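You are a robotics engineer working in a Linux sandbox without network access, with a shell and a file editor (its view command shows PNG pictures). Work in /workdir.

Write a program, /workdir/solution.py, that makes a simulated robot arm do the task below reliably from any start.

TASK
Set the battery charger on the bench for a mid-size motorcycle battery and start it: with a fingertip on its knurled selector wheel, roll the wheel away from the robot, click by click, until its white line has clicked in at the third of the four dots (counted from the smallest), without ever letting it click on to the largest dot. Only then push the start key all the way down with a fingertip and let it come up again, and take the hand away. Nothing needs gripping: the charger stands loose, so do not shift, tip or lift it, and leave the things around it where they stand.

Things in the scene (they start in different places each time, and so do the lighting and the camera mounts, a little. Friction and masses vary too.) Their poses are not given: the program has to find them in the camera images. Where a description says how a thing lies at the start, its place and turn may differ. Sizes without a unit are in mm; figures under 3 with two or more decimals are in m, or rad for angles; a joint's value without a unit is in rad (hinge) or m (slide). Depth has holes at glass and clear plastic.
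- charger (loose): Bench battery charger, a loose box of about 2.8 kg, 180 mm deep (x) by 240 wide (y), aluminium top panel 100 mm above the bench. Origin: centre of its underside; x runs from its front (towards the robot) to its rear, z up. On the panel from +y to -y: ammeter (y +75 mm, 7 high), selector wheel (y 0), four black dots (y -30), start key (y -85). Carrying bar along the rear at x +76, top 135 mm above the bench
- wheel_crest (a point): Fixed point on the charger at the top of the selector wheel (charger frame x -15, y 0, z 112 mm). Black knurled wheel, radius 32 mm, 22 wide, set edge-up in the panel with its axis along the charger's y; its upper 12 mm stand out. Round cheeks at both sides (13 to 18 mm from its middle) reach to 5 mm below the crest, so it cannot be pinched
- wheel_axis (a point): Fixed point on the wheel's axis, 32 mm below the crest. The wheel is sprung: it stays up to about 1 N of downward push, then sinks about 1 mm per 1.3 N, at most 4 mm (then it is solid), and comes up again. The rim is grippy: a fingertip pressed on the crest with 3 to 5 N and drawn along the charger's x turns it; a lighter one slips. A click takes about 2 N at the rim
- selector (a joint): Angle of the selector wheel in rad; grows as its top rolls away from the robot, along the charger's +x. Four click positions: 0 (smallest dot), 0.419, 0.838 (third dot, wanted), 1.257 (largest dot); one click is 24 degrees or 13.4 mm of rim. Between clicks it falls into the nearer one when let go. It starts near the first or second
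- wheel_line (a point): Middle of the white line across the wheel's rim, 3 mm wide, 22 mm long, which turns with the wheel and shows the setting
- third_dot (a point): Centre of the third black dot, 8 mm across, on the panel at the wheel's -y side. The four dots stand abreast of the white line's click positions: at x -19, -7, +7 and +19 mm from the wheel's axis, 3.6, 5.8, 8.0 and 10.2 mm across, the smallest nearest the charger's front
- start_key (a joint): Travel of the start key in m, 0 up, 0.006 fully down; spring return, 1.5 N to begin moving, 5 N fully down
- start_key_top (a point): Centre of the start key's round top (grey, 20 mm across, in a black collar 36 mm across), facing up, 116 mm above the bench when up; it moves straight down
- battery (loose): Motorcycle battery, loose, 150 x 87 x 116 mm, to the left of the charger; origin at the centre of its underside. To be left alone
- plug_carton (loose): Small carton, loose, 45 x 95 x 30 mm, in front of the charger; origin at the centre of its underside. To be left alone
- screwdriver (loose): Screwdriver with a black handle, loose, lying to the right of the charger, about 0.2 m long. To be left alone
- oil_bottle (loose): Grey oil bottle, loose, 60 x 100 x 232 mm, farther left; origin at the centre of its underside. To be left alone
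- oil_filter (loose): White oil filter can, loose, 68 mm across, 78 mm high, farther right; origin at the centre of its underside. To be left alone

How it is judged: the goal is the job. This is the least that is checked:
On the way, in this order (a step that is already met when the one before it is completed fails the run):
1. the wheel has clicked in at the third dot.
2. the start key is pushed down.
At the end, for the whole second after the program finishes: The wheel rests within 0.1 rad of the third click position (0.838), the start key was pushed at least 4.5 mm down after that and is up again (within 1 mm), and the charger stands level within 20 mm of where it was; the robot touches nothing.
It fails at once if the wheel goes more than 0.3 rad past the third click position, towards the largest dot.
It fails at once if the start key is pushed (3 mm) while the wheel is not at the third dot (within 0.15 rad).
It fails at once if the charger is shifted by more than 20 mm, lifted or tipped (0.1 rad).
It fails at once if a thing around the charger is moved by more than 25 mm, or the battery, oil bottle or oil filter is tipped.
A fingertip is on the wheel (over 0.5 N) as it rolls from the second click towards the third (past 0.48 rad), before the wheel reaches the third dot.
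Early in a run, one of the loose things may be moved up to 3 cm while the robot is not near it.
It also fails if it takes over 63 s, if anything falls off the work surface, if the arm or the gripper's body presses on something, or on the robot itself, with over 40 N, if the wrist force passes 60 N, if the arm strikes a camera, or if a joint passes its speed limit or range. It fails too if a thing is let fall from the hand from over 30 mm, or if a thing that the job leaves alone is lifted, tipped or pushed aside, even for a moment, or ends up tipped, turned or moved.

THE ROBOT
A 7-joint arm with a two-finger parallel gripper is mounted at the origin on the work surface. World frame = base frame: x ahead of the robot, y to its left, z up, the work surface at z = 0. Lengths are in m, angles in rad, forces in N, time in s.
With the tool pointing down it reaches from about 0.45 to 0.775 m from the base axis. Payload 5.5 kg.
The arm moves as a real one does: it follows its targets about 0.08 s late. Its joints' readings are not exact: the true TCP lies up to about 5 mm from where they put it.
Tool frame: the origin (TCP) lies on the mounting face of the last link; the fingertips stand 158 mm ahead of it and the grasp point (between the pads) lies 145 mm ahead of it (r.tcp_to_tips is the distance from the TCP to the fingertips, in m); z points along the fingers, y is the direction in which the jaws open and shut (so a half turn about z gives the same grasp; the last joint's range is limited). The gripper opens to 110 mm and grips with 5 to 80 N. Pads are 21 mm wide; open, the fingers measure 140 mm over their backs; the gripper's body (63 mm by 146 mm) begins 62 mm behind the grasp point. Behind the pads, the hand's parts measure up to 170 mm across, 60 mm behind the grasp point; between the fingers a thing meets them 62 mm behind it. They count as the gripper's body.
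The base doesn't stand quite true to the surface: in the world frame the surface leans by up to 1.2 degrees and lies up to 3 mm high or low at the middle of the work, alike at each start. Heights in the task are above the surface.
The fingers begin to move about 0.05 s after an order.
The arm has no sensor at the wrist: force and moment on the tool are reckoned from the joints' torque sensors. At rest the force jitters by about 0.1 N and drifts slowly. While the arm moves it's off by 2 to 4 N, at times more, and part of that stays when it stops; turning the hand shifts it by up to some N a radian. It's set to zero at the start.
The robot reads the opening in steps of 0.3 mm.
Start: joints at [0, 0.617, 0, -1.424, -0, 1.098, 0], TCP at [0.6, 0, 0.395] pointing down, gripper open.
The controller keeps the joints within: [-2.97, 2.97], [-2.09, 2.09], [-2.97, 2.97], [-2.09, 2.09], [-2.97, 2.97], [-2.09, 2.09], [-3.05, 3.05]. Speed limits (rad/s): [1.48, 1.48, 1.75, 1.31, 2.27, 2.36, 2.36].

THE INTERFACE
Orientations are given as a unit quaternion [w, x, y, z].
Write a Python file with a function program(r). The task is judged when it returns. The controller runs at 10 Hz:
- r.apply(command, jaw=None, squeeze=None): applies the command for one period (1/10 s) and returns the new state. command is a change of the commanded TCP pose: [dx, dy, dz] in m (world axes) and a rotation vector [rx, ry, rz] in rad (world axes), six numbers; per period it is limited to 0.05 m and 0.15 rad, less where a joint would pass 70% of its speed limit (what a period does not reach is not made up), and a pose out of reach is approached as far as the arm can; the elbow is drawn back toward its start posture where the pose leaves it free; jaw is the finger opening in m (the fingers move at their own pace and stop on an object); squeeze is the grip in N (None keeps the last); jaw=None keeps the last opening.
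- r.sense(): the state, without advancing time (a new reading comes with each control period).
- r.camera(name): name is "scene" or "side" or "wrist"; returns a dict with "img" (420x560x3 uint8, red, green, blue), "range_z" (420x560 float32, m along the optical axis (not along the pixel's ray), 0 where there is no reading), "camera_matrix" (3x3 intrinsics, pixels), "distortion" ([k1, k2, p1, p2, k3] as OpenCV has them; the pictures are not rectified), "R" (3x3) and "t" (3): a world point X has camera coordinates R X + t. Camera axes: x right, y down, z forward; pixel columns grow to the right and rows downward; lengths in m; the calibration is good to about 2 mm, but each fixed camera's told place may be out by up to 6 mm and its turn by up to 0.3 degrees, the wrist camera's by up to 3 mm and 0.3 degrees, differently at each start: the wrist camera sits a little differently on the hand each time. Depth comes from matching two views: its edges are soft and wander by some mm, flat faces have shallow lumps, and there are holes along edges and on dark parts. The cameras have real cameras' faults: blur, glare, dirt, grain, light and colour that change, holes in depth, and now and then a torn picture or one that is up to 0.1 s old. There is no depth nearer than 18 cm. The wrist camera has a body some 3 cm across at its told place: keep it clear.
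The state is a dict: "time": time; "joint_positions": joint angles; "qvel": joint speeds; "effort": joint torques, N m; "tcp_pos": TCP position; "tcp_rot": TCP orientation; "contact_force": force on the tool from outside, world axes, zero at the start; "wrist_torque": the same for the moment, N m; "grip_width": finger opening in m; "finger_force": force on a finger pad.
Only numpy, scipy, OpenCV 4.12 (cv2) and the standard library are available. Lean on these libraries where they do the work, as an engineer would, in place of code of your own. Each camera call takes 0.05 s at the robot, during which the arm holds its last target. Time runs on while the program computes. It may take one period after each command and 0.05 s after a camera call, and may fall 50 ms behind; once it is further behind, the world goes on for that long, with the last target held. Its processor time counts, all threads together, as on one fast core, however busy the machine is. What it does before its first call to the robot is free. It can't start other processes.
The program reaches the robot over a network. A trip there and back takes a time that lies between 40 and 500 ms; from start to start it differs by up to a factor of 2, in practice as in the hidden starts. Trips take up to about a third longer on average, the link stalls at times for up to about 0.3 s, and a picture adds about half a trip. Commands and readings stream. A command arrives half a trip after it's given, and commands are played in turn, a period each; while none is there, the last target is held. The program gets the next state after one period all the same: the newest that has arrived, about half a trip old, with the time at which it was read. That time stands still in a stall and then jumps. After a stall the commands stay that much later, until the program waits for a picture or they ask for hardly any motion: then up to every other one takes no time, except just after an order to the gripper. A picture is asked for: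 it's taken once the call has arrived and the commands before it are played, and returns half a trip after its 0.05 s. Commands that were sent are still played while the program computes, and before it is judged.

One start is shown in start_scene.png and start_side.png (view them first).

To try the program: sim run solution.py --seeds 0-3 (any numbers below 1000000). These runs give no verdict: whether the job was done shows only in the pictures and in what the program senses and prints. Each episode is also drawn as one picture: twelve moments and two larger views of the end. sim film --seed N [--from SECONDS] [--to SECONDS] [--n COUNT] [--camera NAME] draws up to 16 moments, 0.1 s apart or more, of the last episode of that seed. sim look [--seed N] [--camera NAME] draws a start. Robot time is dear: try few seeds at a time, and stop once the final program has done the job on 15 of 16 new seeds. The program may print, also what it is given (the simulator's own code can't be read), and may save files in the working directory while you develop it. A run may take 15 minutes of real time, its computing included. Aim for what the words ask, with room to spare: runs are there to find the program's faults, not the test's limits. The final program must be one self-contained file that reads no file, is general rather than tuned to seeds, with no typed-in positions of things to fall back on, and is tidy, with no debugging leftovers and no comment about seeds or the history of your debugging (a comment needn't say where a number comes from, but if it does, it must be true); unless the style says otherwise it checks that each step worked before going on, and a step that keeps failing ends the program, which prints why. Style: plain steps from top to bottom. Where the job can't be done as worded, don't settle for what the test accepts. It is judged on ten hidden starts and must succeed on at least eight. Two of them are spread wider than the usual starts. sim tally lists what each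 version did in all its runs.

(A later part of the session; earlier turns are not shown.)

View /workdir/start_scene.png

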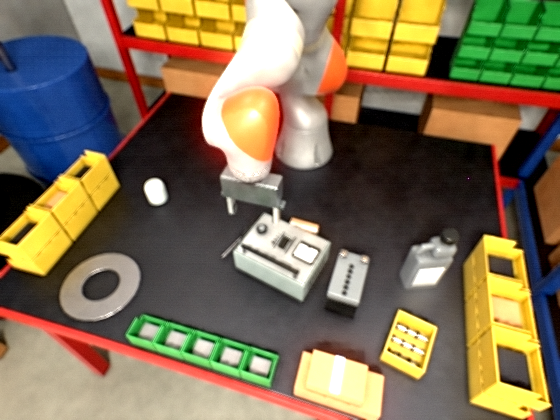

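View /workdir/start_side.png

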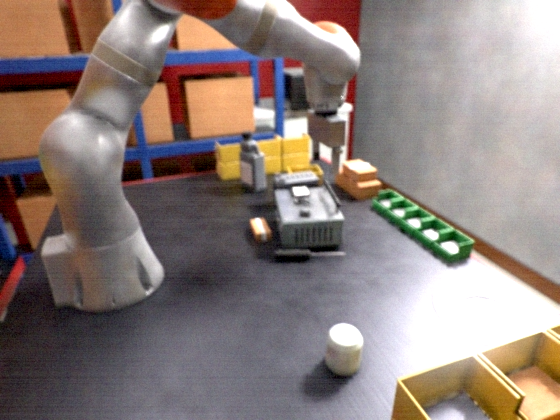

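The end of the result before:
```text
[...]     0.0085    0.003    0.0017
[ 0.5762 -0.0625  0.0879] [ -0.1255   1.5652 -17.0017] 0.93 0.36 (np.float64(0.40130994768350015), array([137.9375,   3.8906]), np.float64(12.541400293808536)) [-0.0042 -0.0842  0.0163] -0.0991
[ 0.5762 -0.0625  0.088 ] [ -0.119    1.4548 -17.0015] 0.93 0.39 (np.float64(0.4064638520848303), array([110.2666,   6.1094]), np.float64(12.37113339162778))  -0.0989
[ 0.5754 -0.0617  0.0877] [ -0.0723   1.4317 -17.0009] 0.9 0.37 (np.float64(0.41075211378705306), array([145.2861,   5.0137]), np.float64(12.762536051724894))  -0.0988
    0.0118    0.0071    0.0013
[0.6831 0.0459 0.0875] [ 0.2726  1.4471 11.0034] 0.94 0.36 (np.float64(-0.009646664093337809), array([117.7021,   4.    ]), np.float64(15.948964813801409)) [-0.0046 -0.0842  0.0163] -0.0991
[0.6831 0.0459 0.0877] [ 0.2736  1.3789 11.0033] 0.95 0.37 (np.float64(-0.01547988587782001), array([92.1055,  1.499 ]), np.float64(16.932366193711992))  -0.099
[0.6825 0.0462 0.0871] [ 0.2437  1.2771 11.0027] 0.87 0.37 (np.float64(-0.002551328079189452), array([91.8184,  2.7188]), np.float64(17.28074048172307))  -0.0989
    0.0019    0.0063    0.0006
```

```bash
cd /workdir; (cat base.py; tail -n +2 fine.py) > probe.py; cat >> probe.py <<'E'
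import pickle,os,time
def program(r):
    a=Arm(r)
    pics=[r.camera(n) for n in ('scene','side','wrist')]
    sc,c,yaw=coarse(pics); print(sc,c,np.degrees(yaw))
    g=Frame([*c,0.1],Rotation.from_euler('z',yaw)); g=Frame(g.world([-0.015,0,0]),g.R)
    def go(p,v=0.15): a.move(g.world(np.array(p)+[0,0,0.1575]),g.R*down(0),v)
    def look():
        nonlocal g
        go([-0.045,-0.02,0.07]); a.wait(3); pic=r.camera('wrist'); g,s=fine(pic,g); print(g.o,s,line(pic,g),r.sense()['time']); return pic
    look(); look()
    def show(st,tag):
        p=g.local(st['tcp_pos']); print(tag,'%.2f'%st['time'],'cmd',(1000*(g.local(a.p)-[0,0,.1575])).round(2),(1000*(p-[0,0,.1575])).round(2),(st['contact_force']@g.R.as_matrix()).round(2), st['wrist_torque'].round(2))
    n=g.R.apply([0,0,1]); ex=g.R.apply([1,0,0])
    def press(lim,N):
        show(a.wait(5),'w'); F=[]
        for i in range(N):
            st=a.step(-0.00025*n); show(st,'d'); F.append(st['contact_force']@n)
            if i>12 and F[-1]-np.median(F[5:12])>lim: break
        for i in range(6): show(a.wait(1),'w')
    go([-0.0067,0,0.03]);go([-0.0067,0,0.019],0.03)
    press(7,64)
    for i in range(5): show(a.step(0.0004*n),'u')
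    for i in range(4): show(a.wait(1),'w')
    for i in range(14): show(a.step(0.0134/14*ex),'s')
    for i in range(5): show(a.wait(1),'w')
    for i in range(10): show(a.step(0.001*n),'u')
    go([0.0067,0,0.04]); look()
    go([-0.005,-0.085,0.035]);go([-0.005,-0.085,0.023],0.03)
    press(8,72)
    go([-0.005,-0.085,0.05]); look()
E
sim run probe.py --seeds 2-3
```

```text
seed 2: ran (25.67 s, 1.55 s of it while the program computed)
  peaks (forces smoothed over 0.04 s; joint_speed as a share of its limit): {'wrist_N': 23.32, 'joint_speed': 0.37}
  printed:
    0.8421447 [0.6975 0.0525] 12.000000000000002
    [0.68306634 0.04585385 0.08751071] 0.9376692771911621 (np.float64(-0.009146667882150461), array([111.515625  ,   4.48144531]), np.float64(15.825774202389)) 2.6083
    [0.68257614 0.04575846 0.08754052] 0.9386633038520813 (np.float64(0.002818899525944052), array([103.8125,   2.9375]), np.float64(15.695043624222972)) 3.65
    w 5.16 cmd [-6.7  0.  19. ] [-6.7  -0.04 19.  ] [ 1.43 -0.74  0.86] [ 0.09  0.03 -0.12]
    d 5.24 cmd [-6.7   0.   18.75] [-6.700e+00 -1.000e-02  1.903e+01] [ 1.38 -0.77  0.86] [ 0.1   0.04 -0.11]
    d 5.36 cmd [-6.7  0.  18.5] [-6.7  -0.02 18.98] [ 1.14 -0.67  1.14] [ 0.13  0.02 -0.09]
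    d 5.45 cmd [-6.7   0.   18.25] [-6.700e+00  1.000e-02  1.879e+01] [ 0.97 -0.31  1.03] [ 0.08  0.01 -0.09]
    d 5.55 cmd [-6.7  0.  18. ] [-6.71 -0.04 18.54] [ 0.52 -0.48  1.25] [ 0.12 -0.02 -0.05]
    d 5.66 cmd [-6.7   0.   17.75] [-6.700e+00 -1.000e-02  1.829e+01] [ 0.54 -0.34  1.34] [ 0.1  -0.02 -0.05]
    d 5.75 cmd [-6.7  0.  17.5] [-6.710e+00  1.000e-02  1.803e+01] [ 0.35 -0.77  1.57] [ 0.14 -0.01 -0.04]
    d 5.85 cmd [-6.7   0.   17.25] [-6.690e+00 -1.000e-02  1.779e+01] [ 0.25 -0.74  2.09] [ 0.19 -0.02 -0.03]
    d 5.96 cmd [-6.7  0.  17. ] [-6.700e+00 -1.000e-02  1.755e+01] [ 0.04 -0.18  2.14] [ 0.19 -0.02  0.  ]
    d 6.05 cmd [-6.7   0.   16.75] [-6.71 -0.04 17.31] [-0.04  0.06  1.84] [ 0.14 -0.03 -0.  ]
    d 6.15 cmd [-6.7 -0.  16.5] [-6.71 -0.02 17.06] [0.48 0.1  1.83] [ 0.13 -0.01 -0.04]
    d 6.26 cmd [-6.7  -0.   16.25] [-6.7  -0.03 16.81] [ 1.05 -0.59  1.6 ] [ 0.14 -0.   -0.09]
    d 6.36 cmd [-6.7 -0.  16. ] [-6.71 -0.05 16.53] [ 0.98 -1.33  1.02] [ 0.13  0.01 -0.08]
    d 6.45 cmd [-6.7  -0.   15.75] [-6.71 -0.06 16.3 ] [ 0.44 -0.79  1.25] [ 0.12 -0.01 -0.03]
    d 6.56 cmd [-6.7 -0.  15.5] [-6.71 -0.07 16.04] [-0.15 -1.09  0.99] [ 0.13 -0.03  0.01]
    d 6.65 cmd [-6.7  -0.   15.25] [-6.71 -0.02 15.82] [-0.1  -0.41  1.06] [ 0.09 -0.03  0.01]
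    d 6.76 cmd [-6.7 -0.  15. ] [-6.7  -0.04 15.55] [ 0.69 -0.84  0.54] [ 0.06 -0.01 -0.05]
    d 6.86 cmd [-6.7  -0.   14.75] [-6.7  -0.03 15.31] [ 0.7  -0.6   0.97] [ 0.07  0.   -0.04]
    d 6.96 cmd [-6.7 -0.  14.5] [-6.7  -0.03 15.04] [ 0.5  -0.25  1.  ] [ 0.08 -0.02 -0.03]
    d 7.06 cmd [-6.7  -0.   14.25] [-6.71 -0.02 14.79] [ 0.32 -0.7   1.23] [ 0.11 -0.02 -0.02]
    d 7.16 cmd [-6.7 -0.  14. ] [-6.69  0.   14.52] [-0.   -0.36  1.66] [ 0.11 -0.04 -0.02]
    d 7.26 cmd [-6.7  -0.   13.75] [-6.69 -0.03 14.32] [-0.97 -0.05  2.6 ] [ 0.11 -0.05  0.05]
    d 7.35 cmd [-6.7 -0.  13.5] [-6.69 -0.04 14.13] [-0.91  0.46  2.7 ] [ 0.09 -0.05  0.03]
    d 7.46 cmd [-6.7  -0.   13.25] [-6.69 -0.03 13.86] [-0.77  0.59  2.79] [ 0.07 -0.04  0.06]
    d 7.55 cmd [-6.7 -0.  13. ] [-6.68 -0.04 13.66] [-1.29  0.2   3.16] [ 0.1  -0.04  0.09]
    d 7.66 cmd [-6.7  -0.   12.75] [-6.67  0.   13.39] [-0.99 -0.01  2.96] [ 0.07 -0.04  0.04]
    d 7.76 cmd [-6.7 -0.  12.5] [-6.66 -0.02 13.17] [-1.02 -0.1   3.23] [ 0.09 -0.03  0.05]
    d 7.85 cmd [-6.7  -0.   12.25] [-6.66 -0.04 12.95] [-0.97  0.34  3.26] [ 0.03 -0.01  0.04]
    d 7.95 cmd [-6.7 -0.  12. ] [-6.65 -0.04 12.72] [-1.06 -0.4   3.83] [0.1  0.01 0.06]
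    d 8.05 cmd [-6.7  -0.   11.75] [-6.66 -0.03 12.47] [-0.36 -0.12  4.35] [ 0.1   0.04 -0.02]
    d 8.15 cmd [-6.7 -0.  11.5] [-6.64 -0.04 12.24] [-0.77 -0.2   5.05] [0.13 0.03 0.03]
    d 8.26 cmd [-6.7  -0.   11.25] [-6.66 -0.06 11.94] [-1.07  0.06  4.97] [ 0.11 -0.    0.02]
    d 8.36 cmd [-6.7 -0.  11. ] [-6.64 -0.05 11.73] [-1.05 -0.11  5.22] [0.11 0.   0.05]
    d 8.46 cmd [-6.7  -0.   10.75] [-6.63 -0.04 11.49] [ 0.16 -0.48  5.45] [ 0.1   0.07 -0.06]
    d 8.56 cmd [-6.7 -0.  10.5] [-6.64 -0.03 11.23] [-0.66 -0.7   5.47] [ 0.08  0.05 -0.01]
    d 8.65 cmd [-6.7  -0.   10.25] [-6.62 -0.06 11.07] [-0.56 -1.24  6.12] [ 0.13  0.06 -0.02]
    d 8.76 cmd [-6.7 -0.  10. ] [-6.62 -0.04 10.82] [-0.71 -1.27  5.72] [ 0.09  0.05 -0.01]
    d 8.85 cmd [-6.7  -0.    9.75] [-6.63 -0.05 10.56] [-0.29 -1.35  6.73] [ 0.13  0.09 -0.03]
    d 8.96 cmd [-6.7 -0.   9.5] [-6.62 -0.07 10.32] [ 0.07 -1.05  7.1 ] [ 0.04  0.11 -0.09]
    d 9.06 cmd [-6.7  -0.    9.25] [-6.58 -0.04 10.19] [-0.49 -0.94 10.78] [ 0.08  0.16 -0.07]
    w 9.15 cmd [-6.7  -0.    9.25] [-6.54 -0.05 10.1 ] [-1.05 -1.14 13.52] [ 0.13  0.22 -0.07]
    w 9.25 cmd [-6.7  -0.    9.25] [-6.49 -0.08 10.  ] [-1.53 -1.17 16.11] [ 0.11  0.27 -0.05]
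    w 9.35 cmd [-6.7  -0.    9.25] [-6.47 -0.06 10.  ] [-1.64 -1.15 16.36] [ 0.13  0.3  -0.03]
    w 9.45 cmd [-6.7  -0.    9.25] [-6.46 -0.03  9.99] [-1.81 -1.14 16.32] [ 0.12  0.29 -0.04]
    w 9.55 cmd [-6.7  -0.    9.25] [-6.46 -0.05  9.98] [-1.9  -1.15 16.48] [ 0.12  0.29 -0.04]
    w 9.62 cmd [-6.7  -0.    9.25] [-6.46 -0.04  9.98] [-1.9  -1.15 16.45] [ 0.13  0.29 -0.01]
    u 9.76 cmd [-6.7  -0.    9.65] [-6.47 -0.03  9.97] [-1.92 -1.14 16.58] [ 0.13  0.31 -0.03]
    u 9.86 cmd [-6.7  -0.   10.05] [-6.49 -0.05 10.01] [-1.7  -1.15 15.77] [ 0.12  0.27 -0.01]
    u 9.95 cmd [-6.7  -0.   10.45] [-6.5  -0.06 10.18] [-1.01 -1.17 10.56] [ 0.08  0.1  -0.02]
    u 10.05 cmd [-6.7  -0.   10.85] [-6.58 -0.05 10.36] [-0.34 -1.38  6.08] [ 0.08  0.04 -0.03]
    u 10.15 cmd [-6.7  -0.   11.25] [-6.6  -0.07 10.64] [-0.26 -1.7   4.84] [ 0.03  0.01 -0.02]
    w 10.26 cmd [-6.7  -0.   11.25] [-6.62 -0.04 11.04] [-0.29 -1.75  4.13] [-0.   -0.   -0.02]
    w 10.35 cmd [-6.7  -0.   11.25] [-6.6  -0.04 11.43] [ 0.07 -1.28  3.74] [-0.04  0.02 -0.03]
    w 10.45 cmd [-6.7  -0.   11.25] [-6.64 -0.03 11.46] [ 0.07 -1.52  3.6 ] [-0.03  0.   -0.04]
    w 10.54 cmd [-6.7  -0.   11.25] [-6.62 -0.03 11.48] [-0.01 -1.58  3.57] [-0.02 -0.   -0.04]
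    s 10.66 cmd [-5.74 -0.   11.25] [-6.62e+00 -1.00e-02  1.15e+01] [ 0.07 -1.53  3.59] [-0.02 -0.01 -0.02]
    s 10.75 cmd [-4.79 -0.   11.25] [-6.59 -0.04 11.48] [-0.64 -1.8   3.63] [-0.02  0.1  -0.04]
    s 10.86 cmd [-3.83 -0.   11.25] [-5.86 -0.04 11.46] [-2.92 -1.47  4.1 ] [-0.05  0.36  0.04]
    s 10.96 cmd [-2.87 -0.   11.25] [-4.92 -0.05 11.43] [-1.78 -2.38  3.82] [-0.01  0.33 -0.04]
    s 11.06 cmd [-1.91 -0.   11.25] [-3.95 -0.05 11.43] [-1.93 -1.8   3.85] [-0.04  0.27  0.02]
    s 11.16 cmd [-0.96 -0.   11.25] [-2.98 -0.05 11.44] [-1.29 -0.64  4.75] [-0.01  0.23 -0.01]
    s 11.26 cmd [ 0.   -0.   11.25] [-2.01 -0.03 11.43] [-1.66 -0.58  5.28] [0.06 0.19 0.06]
    s 11.36 cmd [ 0.96 -0.   11.25] [-1.04 -0.05 11.47] [-2.01 -0.87  5.28] [0.08 0.09 0.07]
    s 11.45 cmd [ 1.91 -0.   11.25] [-0.17 -0.05 11.47] [-2.67 -1.03  5.1 ] [0.07 0.01 0.15]
    s 11.55 cmd [ 2.87 -0.   11.25] [ 0.81 -0.07 11.5 ] [-1.96 -1.08  4.58] [ 0.06 -0.03  0.11]
    s 11.65 cmd [ 3.83 -0.   11.25] [ 1.78 -0.04 11.5 ] [-1.04 -0.73  4.1 ] [ 0.01 -0.06  0.07]
    s 11.76 cmd [ 4.79 -0.   11.25] [ 2.84 -0.03 11.5 ] [ 0.34 -1.01  5.13] [ 0.1  -0.06 -0.03]
    s 11.86 cmd [ 5.74 -0.   11.25] [ 3.79 -0.05 11.49] [ 0.3  -0.26  4.84] [ 0.06 -0.1   0.  ]
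    s 11.94 cmd [ 6.7  -0.   11.25] [ 4.61e+00 -1.00e-02  1.15e+01] [ 0.18 -1.04  5.41] [ 0.15 -0.15 -0.  ]
    w 12.05 cmd [ 6.7  -0.   11.25] [ 5.65 -0.06 11.52] [ 1.12 -1.22  4.83] [ 0.1  -0.14 -0.05]
    w 12.15 cmd [ 6.7  -0.   11.25] [ 6.53 -0.   11.49] [-0.29 -0.13  4.05] [-0.03  0.03  0.02]
    w 12.26 cmd [ 6.7  -0.   11.25] [ 6.75 -0.   11.47] [-0.83 -0.5   4.1 ] [-0.05  0.1   0.  ]
    w 12.34 cmd [ 6.7  -0.   11.25] [ 6.76 -0.04 11.46] [-0.7  -0.53  4.11] [-0.01  0.08 -0.01]
    w 12.45 cmd [ 6.7  -0.   11.25] [ 6.76 -0.04 11.49] [-0.71 -0.5   4.12] [-0.01  0.08 -0.  ]
    u 12.56 cmd [ 6.7  -0.   12.25] [ 6.74 -0.05 11.46] [-0.74 -0.53  4.17] [-0.    0.09  0.  ]
    u 12.66 cmd [ 6.7  -0.   13.25] [ 6.75 -0.04 11.54] [-0.29 -0.93  3.9 ] [ 0.    0.05 -0.01]
    u 12.75 cmd [ 6.7  -0.   14.25] [ 6.74 -0.05 12.21] [-0.29 -0.47  2.98] [-0.04  0.04 -0.01]
    u 12.86 cmd [ 6.7  -0.   15.25] [ 6.73 -0.06 13.27] [-1.29 -1.04  2.5 ] [ 0.06 -0.04  0.08]
    u 12.96 cmd [ 6.7  -0.   16.25] [ 6.74 -0.04 14.23] [-0.07 -0.73  0.86] [-0.03 -0.03  0.  ]
    u 13.05 cmd [ 6.7  -0.   17.25] [ 6.7  -0.03 15.07] [ 0.54 -0.44 -1.51] [-0.1  -0.01 -0.04]
    u 13.16 cmd [ 6.7  -0.   18.25] [ 6.690e+00 -1.000e-02  1.611e+01] [-0.59 -1.27 -0.66] [-0.   -0.07  0.03]
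    u 13.24 cmd [ 6.7  -0.   19.25] [ 6.69 -0.05 16.95] [-0.75 -0.94 -1.03] [-0.02 -0.06  0.04]
    u 13.36 cmd [ 6.7  -0.   20.25] [ 6.7  -0.02 18.14] [-0.09 -0.83 -0.84] [-0.03 -0.05  0.01]
    u 13.46 cmd [ 6.7  -0.   21.25] [ 6.69 -0.03 19.11] [-1.   -1.29 -0.9 ] [-0.01 -0.07  0.06]
    [0.68306758 0.04585387 0.08755822] 0.9409377574920654 (np.float64(0.41066165058824433), array([115.28515625,   1.90625   ]), np.float64(12.657075015607951)) 15.1667
    w 16.97 cmd [ -5. -85.  23.] [ -5.01 -85.02  23.  ] [-0.13 -0.74  0.5 ] [ 0.07 -0.05  0.  ]
    d 17.07 cmd [ -5.   -85.    22.75] [ -5.01 -85.04  23.  ] [-0.14 -0.66  0.32] [ 0.07 -0.04  0.  ]
    d 17.16 cmd [ -5.  -85.   22.5] [ -5.   -85.05  23.  ] [-0.2  -0.66  0.46] [ 0.04 -0.05  0.01]
    d 17.27 cmd [ -5.   -85.    22.25] [ -5.01 -85.04  22.78] [-0.09 -0.76  0.13] [ 0.06 -0.02  0.01]
    d 17.37 cmd [ -5. -85.  22.] [ -5.01 -85.02  22.55] [-0.31 -0.34  0.48] [ 0.04 -0.03  0.03]
    d 17.46 cmd [ -5.   -85.    21.75] [ -5.01 -85.04  22.31] [ 0.14 -0.28 -0.44] [-0.03 -0.04 -0.02]
    d 17.56 cmd [ -5.  -85.   21.5] [ -5.02 -85.04  22.06] [ 0.1  -0.78 -0.29] [-0.01 -0.01 -0.01]
    d 17.67 cmd [ -5.   -85.    21.25] [ -5.   -85.03  21.82] [ 0.23 -0.76 -0.19] [-0.   -0.02 -0.03]
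    d 17.77 cmd [ -5. -85.  21.] [ -5.01 -85.02  21.51] [ 0.11 -0.47  0.11] [ 0.03 -0.04 -0.  ]
    d 17.87 cmd [ -5.   -85.    20.75] [ -5.02 -85.05  21.3 ] [-0.24 -0.62  0.22] [ 0.03 -0.04  0.02]
    d 17.96 cmd [ -5.  -85.   20.5] [ -5.01 -85.04  21.06] [-0.14 -0.63  0.3 ] [ 0.05 -0.04  0.01]
    d 18.06 cmd [ -5.   -85.    20.25] [ -5.   -85.03  20.79] [ 0.22 -0.77  0.74] [ 0.09 -0.01 -0.03]
    d 18.17 cmd [ -5. -85.  20.] [ -5.02 -85.03  20.56] [ 0.63 -0.4   1.21] [ 0.1  -0.01 -0.07]
    d 18.27 cmd [ -5.   -85.    19.75] [ -5.01 -85.04  20.31] [0.74 0.12 1.85] [ 0.14 -0.   -0.05]
    d 18.36 cmd [ -5.  -85.   19.5] [ -5.02 -85.06  20.06] [0.43 0.53 1.83] [ 0.1  -0.   -0.03]
    d 18.47 cmd [ -5.   -85.    19.25] [ -5.01 -85.02  19.81] [-0.12  0.5   1.9 ] [ 0.1  -0.03  0.01]
    d 18.55 cmd [ -5. -85.  19.] [ -5.01 -85.01  19.58] [0.02 0.56 1.09] [ 0.07 -0.03  0.01]
    d 18.67 cmd [ -5.   -85.    18.75] [ -5.02 -85.03  19.25] [ 0.39 -0.08  1.28] [ 0.08 -0.02 -0.04]
    d 18.77 cmd [ -5.  -85.   18.5] [ -5.   -85.01  19.04] [0.16 0.55 0.95] [ 0.04 -0.05 -0.02]
    d 18.87 cmd [ -5.   -85.    18.25] [ -5.   -85.03  18.81] [0.53 0.65 1.41] [ 0.07 -0.   -0.04]
    d 18.97 cmd [ -5. -85.  18.] [ -5.01 -85.02  18.54] [0.28 1.23 1.14] [ 0.04 -0.02 -0.01]
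    d 18.97 cmd [ -5.   -85.    17.75] [ -5.01 -85.02  18.54] [0.28 1.23 1.14] [ 0.04 -0.02 -0.01]
    d 19.17 cmd [ -5.  -85.   17.5] [ -5.01 -85.03  18.04] [-0.18  1.28  0.56] [ 0.02 -0.04  0.04]
    d 19.26 cmd [ -5.   -85.    17.25] [ -5.01 -85.04  17.96] [-0.81  1.47  2.38] [0.03 0.08 0.04]
    d 19.36 cmd [ -5. -85.  17.] [ -5.   -85.03  17.62] [-0.11  0.98  2.12] [ 0.04  0.06 -0.02]
    d 19.47 cmd [ -5.   -85.    16.75] [ -5.   -85.03  17.36] [0.38 0.95 2.02] [ 0.01  0.14 -0.06]
    d 19.56 cmd [ -5.01 -85.    16.5 ] [ -5.01 -85.03  17.11] [-0.51  1.04  1.99] [0.01 0.09 0.  ]
    d 19.67 cmd [ -5.01 -85.    16.25] [ -5.   -85.02  16.9 ] [-0.95  0.82  2.31] [0.04 0.08 0.04]
    d 19.77 cmd [ -5.01 -85.    16.  ] [ -5.   -85.    16.62] [-0.37  0.48  2.56] [ 0.07  0.13 -0.01]
    d 19.86 cmd [ -5.01 -85.    15.75] [ -5.   -85.02  16.39] [-0.84  0.5   2.34] [0.04 0.1  0.03]
    d 19.96 cmd [ -5.01 -85.    15.5 ] [ -5.   -85.02  16.15] [-0.08  0.95  2.35] [ 0.    0.13 -0.04]
    d 20.07 cmd [ -5.01 -85.    15.25] [ -5.   -85.05  15.9 ] [-0.75  0.37  2.11] [ 0.02  0.12 -0.  ]
    d 20.17 cmd [ -5.01 -85.    15.  ] [ -5.01 -85.02  15.62] [-1.36  0.42  2.19] [-0.    0.13  0.04]
    d 20.25 cmd [ -5.01 -85.    14.75] [ -5.01 -85.04  15.41] [-1.06  0.53  1.99] [-0.02  0.14  0.04]
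    d 20.37 cmd [ -5.01 -85.    14.5 ] [ -4.99 -85.01  15.16] [-1.38  0.21  2.1 ] [0.01 0.1  0.03]
    d 20.47 cmd [ -5.01 -85.    14.25] [ -4.99 -85.03  14.92] [-0.95  0.07  2.62] [ 0.05  0.17 -0.01]
    d 20.57 cmd [ -5.01 -85.    14.  ] [ -5.   -85.01  14.66] [-1.05  0.06  2.42] [0.01 0.19 0.  ]
    d 20.66 cmd [ -5.01 -85.    13.75] [ -5.01 -85.02  14.43] [-0.86  0.11  2.83] [ 0.05  0.18 -0.03]
    d 20.77 cmd [ -5.01 -85.    13.5 ] [ -5.   -85.02  14.16] [-1.08  0.05  3.22] [0.05 0.2  0.  ]
    d 20.86 cmd [ -5.01 -85.    13.25] [ -5.   -85.02  13.96] [-1.36 -0.25  3.12] [0.08 0.18 0.02]
    d 20.95 cmd [ -5.01 -85.    13.  ] [ -5.   -85.03  13.74] [-1.36  0.27  3.48] [0.07 0.17 0.03]
    d 21.06 cmd [ -5.01 -85.    12.75] [ -4.98 -85.01  13.49] [-0.85  1.23  3.49] [ 0.    0.25 -0.01]
    d 21.16 cmd [ -5.01 -85.    12.5 ] [ -4.99 -85.01  13.22] [-1.13  0.83  3.92] [ 0.05  0.25 -0.01]
    d 21.26 cmd [ -5.01 -85.    12.25] [ -4.99 -85.01  12.97] [-1.46  0.98  4.2 ] [0.07 0.23 0.  ]
    d 21.36 cmd [ -5.01 -85.    12.  ] [ -4.99 -85.02  12.72] [-1.15  0.86  4.35] [ 0.06  0.28 -0.02]
    d 21.46 cmd [ -5.01 -85.    11.75] [ -4.98 -84.99  12.48] [-1.08  0.84  4.48] [0.08 0.28 0.01]
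    d 21.55 cmd [ -5.01 -85.    11.5 ] [ -4.99 -85.04  12.28] [-1.05  0.77  4.81] [ 0.08  0.31 -0.04]
    d 21.67 cmd [ -5.01 -85.    11.25] [ -4.98 -85.    11.98] [-1.33  0.41  7.06] [ 0.15  0.34 -0.03]
    d 21.76 cmd [ -5.01 -85.    11.  ] [ -4.99 -85.03  11.9 ] [-3.6   0.97 12.44] [ 0.21  0.8  -0.01]
    w 21.87 cmd [ -5.01 -85.    11.  ] [ -4.97 -85.04  11.88] [-5.85  1.15 18.1 ] [ 0.25  1.27 -0.03]
    w 21.97 cmd [ -5.01 -85.    11.  ] [ -4.95 -84.99  11.83] [-7.6   1.35 22.4 ] [ 0.27  1.62 -0.03]
    w 22.05 cmd [ -5.01 -85.    11.  ] [ -4.95 -85.02  11.83] [-7.57  1.29 22.2 ] [ 0.29  1.63 -0.03]
    w 22.17 cmd [ -5.01 -85.    11.  ] [ -4.97 -85.03  11.82] [-7.64  1.37 22.22] [ 0.28  1.65 -0.02]
    w 22.27 cmd [ -5.01 -85.    11.  ] [ -4.94 -85.03  11.85] [-7.63  1.48 22.31] [ 0.27  1.66 -0.05]
    w 22.36 cmd [ -5.01 -85.    11.  ] [ -4.95 -85.04  11.87] [-7.74  1.44 22.32] [ 0.26  1.68 -0.03]
    [0.68306712 0.04585386 0.08753998] 0.9474532604217529 (np.float64(0.41021305913050016), array([118.359375,   2.      ]), np.float64(12.453678224490275)) 24.3083
seed 3: ran (27.94 s, 1.33 s of it while the program computed)
  peaks (forces smoothed over 0.04 s; joint_speed as a share of its limit): {'wrist_N': 41.61, 'joint_speed': 0.5}
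  printed:
    0.77910894 [ 0.4925 -0.0075] 18.0
    [ 0.47205475 -0.01414433  0.09372129] 0.9320279955863953 (np.float64(0.016389533899974884), array([97.75      ,  5.66210938]), np.float64(16.642941745029912)) 3.3833
    [ 0.47205319 -0.01414404  0.09366789] 0.937168300151825 (np.float64(0.009141692913785193), array([95.74023438,  6.0546875 ]), np.float64(15.554970613477595)) 4.5833
< truncated lines 154-156 >
...-6.71e+00 -1.00e-02  1.90e+01] [ 0.02 -0.56 -0.76] [-0.05 -0.11  0.03]
    d 6.39 cmd [-6.7  -0.   18.25] [-6.700e+00 -1.000e-02  1.889e+01] [ 0.02 -0.29 -0.84] [-0.01 -0.08  0.03]
    d 6.49 cmd [-6.7 -0.  18. ] [-6.72 -0.02 18.65] [-0.19 -0.34 -0.44] [-0.03 -0.05  0.02]
    d 6.59 cmd [-6.7  -0.   17.75] [-6.700e+00 -1.000e-02  1.841e+01] [0.05 0.19 0.29] [-0.01 -0.03 -0.01]
    d 6.69 cmd [-6.7 -0.  17.5] [-6.710e+00  1.000e-02  1.815e+01] [-0.3   0.49  0.8 ] [-0.01 -0.01 -0.01]
    d 6.78 cmd [-6.7  -0.   17.25] [-6.710e+00 -1.000e-02  1.793e+01] [-0.32  0.27  0.66] [-0.    0.02 -0.02]
    d 6.89 cmd [-6.7 -0.  17. ] [-6.690e+00 -1.000e-02  1.767e+01] [-0.64  0.55  0.13] [ 0.02  0.01 -0.03]
    d 6.97 cmd [-6.7  -0.   16.75] [-6.710e+00 -1.000e-02  1.746e+01] [-1.13  0.42  0.09] [-0.02  0.05 -0.  ]
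    d 7.09 cmd [-6.7 -0.  16.5] [-6.690e+00 -1.000e-02  1.716e+01] [-1.33 -0.36  0.42] [-0.07  0.06  0.01]
    d 7.19 cmd [-6.7  -0.   16.25] [-6.71 -0.02 16.91] [-1.03 -0.37  0.08] [-0.05  0.02  0.02]
    d 7.28 cmd [-6.7 -0.  16. ] [-6.71 -0.04 16.7 ] [-1.03 -0.83  0.03] [-0.09 -0.    0.05]
    d 7.32 cmd [-6.7  -0.   15.75] [-6.7   0.   16.59] [-1.26 -0.44 -0.35] [-0.05 -0.    0.05]
    d 7.48 cmd [-6.7 -0.  15.5] [-6.7  -0.02 16.18] [-1.72 -0.54 -0.98] [-0.05  0.    0.04]
    d 7.57 cmd [-6.7  -0.   15.25] [-6.680e+00 -1.000e-02  1.603e+01] [-1.12 -0.95 -0.72] [-0.07 -0.01  0.03]
    d 7.69 cmd [-6.7 -0.  15. ] [-6.7  -0.   15.72] [-0.76 -0.64 -0.21] [-0.06 -0.02  0.03]
    d 7.77 cmd [-6.7  -0.   14.75] [-6.7   0.02 15.51] [-0.9  -0.53 -0.68] [-0.04 -0.03  0.03]
    d 7.89 cmd [-6.7 -0.  14.5] [-6.69 -0.02 15.22] [-0.75 -0.61 -0.81] [-0.06 -0.03  0.04]
    d 7.99 cmd [-6.7  -0.   14.25] [-6.69 -0.02 14.95] [-0.77 -0.17 -0.65] [-0.02 -0.03  0.03]
    d 8.09 cmd [-6.7 -0.  14. ] [-6.72  0.   14.7 ] [-0.9  -0.55 -0.43] [-0.05 -0.02  0.03]
    d 8.19 cmd [-6.7  -0.   13.75] [-6.710e+00 -1.000e-02  1.446e+01] [-1.1  -1.09 -0.96] [-0.1  -0.04  0.05]
    d 8.28 cmd [-6.7 -0.  13.5] [-6.710e+00 -1.000e-02  1.423e+01] [-0.73 -0.62 -1.07] [-0.05 -0.06  0.02]
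    d 8.39 cmd [-6.7  -0.   13.25] [-6.72 -0.   13.95] [-0.91 -1.22 -0.93] [-0.1  -0.04  0.07]
    d 8.49 cmd [-6.7 -0.  13. ] [-6.71 -0.03 13.71] [-1.3  -0.72 -1.41] [-0.07 -0.06  0.05]
    d 8.57 cmd [-6.7  -0.   12.75] [-6.7  -0.   13.52] [-0.76 -0.38 -1.7 ] [-0.04 -0.09  0.02]
    d 8.69 cmd [-6.7 -0.  12.5] [-6.71 -0.02 13.21] [-0.77 -0.1  -1.36] [-0.02 -0.06  0.03]
    d 8.79 cmd [-6.7  -0.   12.25] [-6.690e+00 -1.000e-02  1.297e+01] [-0.68  0.43 -1.31] [ 0.02 -0.04 -0.01]
    d 8.89 cmd [-6.7 -0.  12. ] [-6.7  -0.   12.71] [-0.67  0.47 -0.74] [-0.01 -0.04 -0.01]
    d 8.97 cmd [-6.7  -0.   11.75] [-6.7  -0.03 12.51] [-0.34  0.5  -0.15] [ 0.02 -0.04  0.01]
    d 9.07 cmd [-6.7 -0.  11.5] [-6.68 -0.02 12.28] [-0.61  0.83  0.11] [ 0.04 -0.04 -0.03]
    d 9.17 cmd [-6.7  -0.   11.25] [-6.700e+00  1.000e-02  1.204e+01] [-1.08  0.54  0.6 ] [-0.01  0.01 -0.01]
    d 9.29 cmd [-6.7 -0.  11. ] [-6.71 -0.06 11.75] [-1.54  0.69  1.22] [-0.02  0.07 -0.02]
    d 9.38 cmd [-6.7  -0.   10.75] [-6.68 -0.03 11.56] [-1.79  0.75  1.  ] [-0.01  0.06 -0.  ]
    d 9.48 cmd [-6.7 -0.  10.5] [-6.68 -0.02 11.28] [-1.86  0.47  1.72] [-0.05  0.07  0.  ]
    d 9.57 cmd [-6.7  -0.   10.25] [-6.68 -0.03 11.05] [-1.41  0.37  2.1 ] [-0.02  0.05 -0.  ]
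    d 9.68 cmd [-6.7 -0.  10. ] [-6.66 -0.03 10.8 ] [-1.35  0.62  2.51] [0.   0.06 0.  ]
    d 9.79 cmd [-6.7  -0.    9.75] [-6.67 -0.04 10.53] [-1.34  0.35  3.09] [-0.02  0.06  0.01]
    d 9.88 cmd [-6.7 -0.   9.5] [-6.68 -0.03 10.3 ] [-1.4   0.29  3.57] [-0.03  0.06 -0.  ]
    d 9.98 cmd [-6.7  -0.    9.25] [-6.67 -0.02 10.05] [-1.48  0.34  4.39] [-0.02  0.1   0.02]
    d 10.08 cmd [-6.7 -0.   9. ] [-6.65 -0.03  9.84] [-1.37  0.81  4.17] [ 0.    0.09 -0.  ]
    d 10.19 cmd [-6.7  -0.    8.75] [-6.66 -0.04  9.55] [-1.27  0.37  4.79] [-0.01  0.08  0.01]
    d 10.29 cmd [-6.7 -0.   8.5] [-6.66 -0.04  9.32] [-1.39 -0.36  4.82] [-0.04  0.07  0.04]
    d 10.39 cmd [-6.7  -0.    8.25] [-6.64 -0.02  9.08] [-1.76  0.09  4.4 ] [-0.04  0.04  0.02]
    d 10.49 cmd [-6.7 -0.   8. ] [-6.66 -0.04  8.82] [-2.57  0.53  5.37] [-0.03  0.15 -0.01]
    d 10.57 cmd [-6.7  -0.    7.75] [-6.64 -0.04  8.66] [-2.29  0.93  5.38] [ 0.01  0.14 -0.02]
    d 10.68 cmd [-6.7 -0.   7.5] [-6.62 -0.04  8.42] [-2.47  0.84  9.62] [0.03 0.17 0.01]
    w 10.78 cmd [-6.7 -0.   7.5] [-6.55 -0.06  8.28] [-2.68  1.02 14.71] [0.07 0.24 0.01]
    w 10.89 cmd [-6.7 -0.   7.5] [-6.47 -0.06  8.14] [-3.16  1.7  20.89] [ 0.16  0.33 -0.  ]
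    w 10.98 cmd [-6.7 -0.   7.5] [-6.43 -0.09  8.02] [-3.38  2.24 23.93] [0.23 0.38 0.01]
    w 11.07 cmd [-6.7 -0.   7.5] [-6.41 -0.09  8.03] [-3.38  2.12 23.8 ] [0.25 0.39 0.  ]
    w 11.18 cmd [-6.7 -0.   7.5] [-6.41 -0.08  8.04] [-3.41  2.11 23.8 ] [ 0.24  0.39 -0.  ]
    w 11.29 cmd [-6.7 -0.   7.5] [-6.43 -0.09  8.03] [-3.48  2.17 23.72] [0.23 0.39 0.  ]
    u 11.38 cmd [-6.7 -0.   7.9] [-6.41 -0.07  8.05] [-3.47  2.24 23.68] [ 0.25  0.39 -0.  ]
    u 11.48 cmd [-6.7 -0.   8.3] [-6.41 -0.09  8.03] [-3.62  2.26 23.61] [0.24 0.4  0.01]
    u 11.58 cmd [-6.7 -0.   8.7] [-6.42 -0.07  8.11] [-3.3   2.19 21.04] [0.24 0.35 0.  ]
    u 11.67 cmd [-6.7 -0.   9.1] [-6.45 -0.05  8.31] [-2.34  1.69 13.89] [ 0.2   0.17 -0.  ]
    u 11.77 cmd [-6.7 -0.   9.5] [-6.55 -0.03  8.52] [-2.12  0.69  6.17] [0.06 0.08 0.01]
    w 11.88 cmd [-6.7 -0.   9.5] [-6.63 -0.02  8.88] [-1.52  0.51  3.92] [ 0.04 -0.   -0.  ]
    w 11.98 cmd [-6.7 -0.   9.5] [-6.62 -0.04  9.28] [-0.83  0.4   3.2 ] [ 0.05 -0.07 -0.01]
    w 12.09 cmd [-6.7 -0.   9.5] [-6.63 -0.01  9.6 ] [-1.17  0.39  2.68] [ 0.03 -0.06  0.  ]
    w 12.18 cmd [-6.7 -0.   9.5] [-6.64 -0.03  9.61] [-1.03  0.43  2.66] [ 0.03 -0.07  0.  ]
    s 12.29 cmd [-5.74 -0.    9.5 ] [-6.64 -0.02  9.61] [-0.94  0.39  2.56] [ 0.02 -0.07  0.  ]
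    s 12.39 cmd [-4.79 -0.    9.5 ] [-6.65 -0.05  9.61] [-0.98  0.37  2.58] [ 0.04 -0.07 -0.  ]
    s 12.49 cmd [-3.83 -0.    9.5 ] [-6.43 -0.05  9.61] [-2.54  0.86  2.24] [-0.05  0.19 -0.02]
    s 12.58 cmd [-2.87 -0.    9.5 ] [-5.69 -0.04  9.59] [-2.2   0.81  2.15] [-0.1   0.25 -0.03]
    s 12.68 cmd [-1.91 -0.    9.5 ] [-4.72 -0.03  9.59] [-3.52 -0.43  2.48] [-0.22  0.27  0.02]
    s 12.79 cmd [-0.96 -0.    9.5 ] [-3.66 -0.03  9.59] [-4.11  0.36  3.65] [-0.16  0.35 -0.01]
    s 12.89 cmd [ 0.  -0.   9.5] [-2.69 -0.04  9.59] [-3.56  0.85  2.61] [-0.13  0.25 -0.01]
    s 12.99 cmd [ 0.96 -0.    9.5 ] [-1.74 -0.06  9.6 ] [-2.82  0.11  1.97] [-0.14  0.12  0.01]
    s 13.09 cmd [ 1.91 -0.    9.5 ] [-0.76 -0.06  9.6 ] [-2.28  0.47  2.45] [-0.1   0.1  -0.01]
    s 13.19 cmd [ 2.87 -0.    9.5 ] [ 0.22 -0.05  9.61] [-2.18 -0.55  2.84] [-0.14  0.04  0.02]
    s 13.28 cmd [ 3.83 -0.    9.5 ] [ 1.11 -0.05  9.61] [-2.3  -0.85  2.58] [-0.17  0.    0.04]
    s 13.39 cmd [ 4.79 -0.    9.5 ] [ 2.16 -0.06  9.61] [-1.12 -0.59  1.79] [-0.12 -0.1   0.02]
    s 13.48 cmd [ 5.74 -0.    9.5 ] [ 3.05 -0.05  9.63] [-1.21 -0.5   2.98] [-0.13 -0.11  0.  ]
    s 13.59 cmd [ 6.7 -0.   9.5] [ 4.11 -0.06  9.65] [-0.54 -0.96  1.56] [-0.12 -0.22  0.04]
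    w 13.68 cmd [ 6.7 -0.   9.5] [ 4.91 -0.06  9.64] [-0.09 -0.31  3.21] [-0.08 -0.22 -0.  ]
    w 13.78 cmd [ 6.7 -0.   9.5] [ 5.96 -0.1   9.66] [-1.79 -0.55  3.96] [-0.14 -0.08  0.02]
    w 13.89 cmd [ 6.7 -0.   9.5] [ 6.67 -0.09  9.62] [-2.19 -0.78  3.57] [-0.28  0.08  0.01]
    w 13.97 cmd [ 6.7 -0.   9.5] [ 6.72 -0.08  9.62] [-2.27 -0.62  3.52] [-0.26  0.1   0.02]
    w 14.08 cmd [ 6.7 -0.   9.5] [ 6.74 -0.07  9.62] [-2.25 -0.41  3.53] [-0.23  0.11 -0.01]
    u 14.19 cmd [ 6.7 -0.  10.5] [ 6.76 -0.06  9.63] [-2.24 -0.38  3.58] [-0.25  0.1   0.01]
    u 14.28 cmd [ 6.7 -0.  11.5] [ 6.74 -0.07  9.61] [-2.23 -0.46  3.51] [-0.25  0.08  0.01]
    u 14.38 cmd [ 6.7 -0.  12.5] [ 6.74 -0.08  9.83] [-2.   -1.24  2.9 ] [-0.28  0.02  0.04]
    u 14.48 cmd [ 6.7 -0.  13.5] [ 6.73 -0.08 10.72] [-2.11 -0.28  1.34] [-0.23  0.01  0.01]
    u 14.58 cmd [ 6.7 -0.  14.5] [ 6.72 -0.07 11.68] [-3.08  0.01  0.1 ] [-0.2   0.05 -0.  ]
    u 14.69 cmd [ 6.7 -0.  15.5] [ 6.7  -0.09 12.75] [-2.19  0.82 -2.47] [-0.11 -0.03 -0.04]
    u 14.78 cmd [ 6.7 -0.  16.5] [ 6.71 -0.02 13.55] [-2.29  0.66 -3.29] [-0.02 -0.03  0.01]
    u 14.89 cmd [ 6.7 -0.  17.5] [ 6.71  0.   14.68] [-1.59  0.26 -2.81] [-0.02 -0.04 -0.  ]
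    u 14.98 cmd [ 6.7 -0.  18.5] [ 6.69 -0.   15.61] [-2.03  0.11 -2.84] [-0.03 -0.03  0.01]
    u 15.08 cmd [ 6.7 -0.  19.5] [ 6.690e+00 -1.000e-02  1.661e+01] [-2.67 -1.03 -3.7 ] [-0.12 -0.06  0.08]
    [ 0.47205383 -0.01414418  0.09369024] 0.951372504234314 (np.float64(0.43226700467707246), array([142.48632812,   8.97460938]), np.float64(13.533676767288298)) 16.875
    w 18.67 cmd [ -5. -85.  23.] [ -5.01 -85.02  23.02] [ 0.14 -2.06 -1.21] [-0.11 -0.14  0.09]
    d 18.77 cmd [ -5.   -85.    22.75] [ -5.01 -84.98  23.  ] [ 0.11 -2.   -1.15] [-0.1  -0.13  0.09]
    d 18.88 cmd [ -5.  -85.   22.5] [ -5.01 -85.01  23.  ] [ 0.25 -1.99 -1.19] [-0.12 -0.16  0.05]
    d 18.98 cmd [ -5.   -85.    22.25] [ -5.   -85.01  22.9 ] [-0.16 -1.84 -1.31] [-0.11 -0.12  0.09]
    d 19.07 cmd [ -5. -85.  22.] [ -5.   -85.02  22.71] [-0.01 -2.01 -1.15] [-0.12 -0.14  0.08]
    d 19.18 cmd [ -5.   -85.    21.75] [ -5.   -85.    22.41] [-0.43 -1.88 -1.18] [-0.13 -0.11  0.09]
    d 19.27 cmd [ -5.  -85.   21.5] [ -4.99 -85.02  22.17] [-0.9  -1.63 -0.18] [-0.14 -0.05  0.07]
    d 19.38 cmd [ -5.   -85.    21.25] [ -5.02 -85.    21.91] [-0.96 -1.69 -0.04] [-0.12 -0.02  0.07]
    d 19.48 cmd [ -5. -85.  21.] [ -4.99 -85.01  21.68] [-1.02 -1.62 -0.64] [-0.11 -0.06  0.07]
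    d 19.58 cmd [ -5.   -85.    20.75] [ -5.02 -85.01  21.41] [-0.75 -1.85 -0.43] [-0.14 -0.05  0.09]
    d 19.68 cmd [ -5.  -85.   20.5] [ -5.01 -85.02  21.16] [-0.45 -1.54 -0.28] [-0.11 -0.08  0.08]
    d 19.77 cmd [ -5.   -85.    20.25] [ -5.02 -85.01  20.92] [-0.47 -1.6  -0.05] [-0.12 -0.05  0.07]
    d 19.88 cmd [ -5. -85.  20.] [ -5.01 -85.03  20.7 ] [ 0.22 -0.77  0.32] [-0.07 -0.07  0.03]
    d 19.97 cmd [ -5.   -85.    19.75] [ -5.01 -85.01  20.46] [0.22 0.01 0.33] [-0.01 -0.04  0.02]
    d 20.07 cmd [ -5.  -85.   19.5] [ -5.   -84.99  20.2 ] [-0.28  0.14  0.28] [-0.01  0.01 -0.01]
    d 20.16 cmd [ -5.   -85.    19.25] [ -5.01 -85.01  19.98] [-0.31 -0.19  0.23] [-0.03 -0.04  0.02]
    d 20.28 cmd [ -5. -85.  19.] [ -5.01 -85.04  19.67] [-1.28 -0.41 -0.14] [-0.06  0.01  0.02]
    d 20.38 cmd [ -5.   -85.    18.75] [ -5.02 -85.02  19.45] [-1.65  0.52 -0.13] [-0.01  0.07 -0.  ]
    d 20.48 cmd [ -5.  -85.   18.5] [ -5.04 -85.01  19.14] [-1.11  0.4  -1.1 ] [ 0.   -0.02 -0.  ]
    d 20.58 cmd [ -5.   -85.    18.25] [ -5.02 -85.02  18.89] [-0.73  0.16 -0.79] [-0.   -0.03 -0.  ]
    d 20.68 cmd [ -5. -85.  18.] [ -5.02 -85.02  18.67] [-0.93 -0.1  -0.52] [-0.03  0.   -0.  ]
    d 20.77 cmd [ -5.   -85.    17.75] [ -5.   -84.98  18.41] [-1.4  -0.07 -0.44] [-0.04  0.03  0.02]
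    d 20.88 cmd [ -5.  -85.   17.5] [ -5.01 -85.02  18.16] [-0.76 -0.18 -0.92] [-0.02 -0.04  0.03]
    d 20.98 cmd [ -5.   -85.    17.25] [ -5.   -85.01  17.92] [-0.53 -0.15 -1.  ] [-0.03 -0.08 -0.  ]
    d 21.08 cmd [ -5.   -84.99  17.  ] [ -4.99 -85.    17.68] [-0.84 -0.15 -0.71] [-0.03 -0.02  0.01]
    d 21.16 cmd [ -5.   -84.99  16.75] [ -5.01 -85.    17.47] [-0.97 -0.22 -0.63] [-0.03 -0.    0.  ]
    d 21.26 cmd [ -5.   -84.99  16.5 ] [ -5.01 -85.01  17.22] [-1.19 -0.22 -0.11] [-0.05  0.02  0.02]
    d 21.38 cmd [ -5.   -84.99  16.25] [ -5.01 -85.01  16.92] [-0.73 -0.87 -0.06] [-0.07 -0.02  0.06]
    d 21.48 cmd [ -5.   -84.99  16.  ] [ -5.   -85.02  16.72] [-1.02 -0.72  1.25] [-0.06  0.02  0.05]
    d 21.57 cmd [ -5.   -84.99  15.75] [ -5.   -85.03  16.5 ] [-1.19 -0.8   1.32] [-0.08  0.04  0.03]
    d 21.68 cmd [ -5.   -84.99  15.5 ] [ -4.99 -84.99  16.2 ] [-1.19 -0.58  1.37] [-0.07  0.03  0.03]
    d 21.77 cmd [ -5.   -84.99  15.25] [ -4.99 -84.99  15.96] [-0.78 -0.6   2.19] [-0.06  0.06  0.04]
    d 21.88 cmd [ -5.   -84.99  15.  ] [ -4.99 -84.98  15.7 ] [-0.43 -0.22  2.39] [-0.03  0.04  0.02]
    d 21.98 cmd [ -5.   -84.99  14.75] [ -5.   -84.98  15.47] [-0.73 -0.19  2.36] [-0.02  0.07  0.02]
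    d 22.08 cmd [ -5.   -84.99  14.5 ] [ -4.97 -84.99  15.21] [-0.58  0.07  1.83] [-0.01  0.04  0.01]
    d 22.18 cmd [ -5.   -84.99  14.25] [ -4.99 -85.03  15.01] [-0.85 -0.48  2.19] [-0.05  0.04  0.05]
    d 22.27 cmd [ -5.   -84.99  14.  ] [ -5.   -85.01  14.73] [-0.57 -0.05  2.44] [-0.    0.05  0.01]
    d 22.38 cmd [ -5.   -84.99  13.75] [ -4.98 -85.    14.48] [-0.93  0.14  3.15] [-0.02  0.09 -0.  ]
    d 22.48 cmd [ -5.   -84.99  13.5 ] [ -4.99 -85.02  14.23] [-1.35  0.45  3.06] [-0.    0.12 -0.  ]
    d 22.58 cmd [ -4.99 -84.99  13.25] [ -5.01 -85.02  13.96] [-1.29  0.2   3.02] [-0.02  0.12  0.01]
    d 22.68 cmd [ -4.99 -84.99  13.  ] [ -4.98 -85.01  13.76] [-1.48 -0.01  3.27] [-0.04  0.14  0.01]
    d 22.78 cmd [ -4.99 -84.99  12.75] [ -5.   -85.03  13.51] [-0.82  0.22  3.2 ] [0.   0.09 0.02]
    d 22.88 cmd [ -4.99 -84.99  12.5 ] [ -5.   -85.02  13.28] [-0.75  0.32  3.34] [-0.01  0.08  0.  ]
    d 22.98 cmd [ -4.99 -84.99  12.25] [ -4.99 -85.01  13.  ] [-0.24 -0.07  3.61] [-0.    0.05  0.01]
    d 23.07 cmd [ -4.99 -84.99  12.  ] [ -4.98 -85.02  12.78] [ 0.32 -0.05  3.63] [0.   0.04 0.01]
    d 23.18 cmd [ -4.99 -84.99  11.75] [ -5.   -85.02  12.52] [-0.12  0.5   3.67] [0.02 0.07 0.  ]
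    d 23.27 cmd [ -4.99 -84.99  11.5 ] [ -4.99 -85.02  12.31] [0.38 0.47 3.65] [ 0.03  0.04 -0.02]
    d 23.37 cmd [ -4.99 -84.99  11.25] [ -4.99 -85.03  12.07] [ 0.14 -0.18  4.03] [0.01 0.05 0.03]
    d 23.48 cmd [ -4.99 -84.99  11.  ] [ -4.99 -85.02  11.77] [0.19 0.22 3.49] [0.02 0.04 0.  ]
    d 23.57 cmd [ -4.99 -84.99  10.75] [ -4.98 -85.02  11.55] [-0.43  0.06  3.31] [0.02 0.03 0.01]
    d 23.68 cmd [ -4.99 -84.99  10.5 ] [ -4.96 -84.98  11.27] [-0.14  0.45  3.57] [ 0.04  0.05 -0.01]
    d 23.78 cmd [ -4.99 -84.99  10.25] [ -5.   -85.01  11.02] [-0.83  0.91  3.99] [ 0.06  0.12 -0.02]
    d 23.88 cmd [ -4.99 -84.99  10.  ] [ -4.97 -85.    10.79] [-1.44  0.92  5.81] [ 0.01  0.19 -0.01]
    d 23.98 cmd [ -4.99 -84.99   9.75] [ -4.94 -85.01  10.7 ] [-4.25  2.7  16.97] [0.1  0.79 0.01]
    w 24.08 cmd [ -4.99 -84.99   9.75] [ -4.96 -85.07  10.65] [-6.62  4.08 26.56] [ 0.18  1.33 -0.01]
    w 24.18 cmd [ -4.99 -84.99   9.75] [ -4.94 -85.06  10.55] [-9.44  5.69 36.03] [ 0.29  1.89 -0.02]
    w 24.28 cmd [ -4.99 -84.99   9.75] [ -4.92 -85.05  10.54] [-10.53   6.44  39.79] [ 0.31  2.14 -0.01]
    w 24.38 cmd [ -4.99 -84.99   9.75] [ -4.94 -85.06  10.55] [-10.55   6.55  39.65] [ 0.35  2.14 -0.01]
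    w 24.48 cmd [ -4.99 -84.99   9.75] [ -4.93 -85.08  10.56] [-10.58   6.53  39.64] [ 0.33  2.16 -0.01]
    w 24.58 cmd [ -4.99 -84.99   9.75] [ -4.93 -85.08  10.57] [-10.64   6.59  39.63] [ 0.35  2.18 -0.01]
    [ 0.47205451 -0.0141443   0.0937138 ] 0.9555526971817017 (np.float64(0.4315289591636089), array([142.44335938,   8.6875    ]), np.float64(12.97573181001038)) 26.55
seed 2 drawn, picture: /workdir/pics/film_10_2.png
seed 3 drawn, picture: /workdir/pics/film_10_3.png
2 run
```

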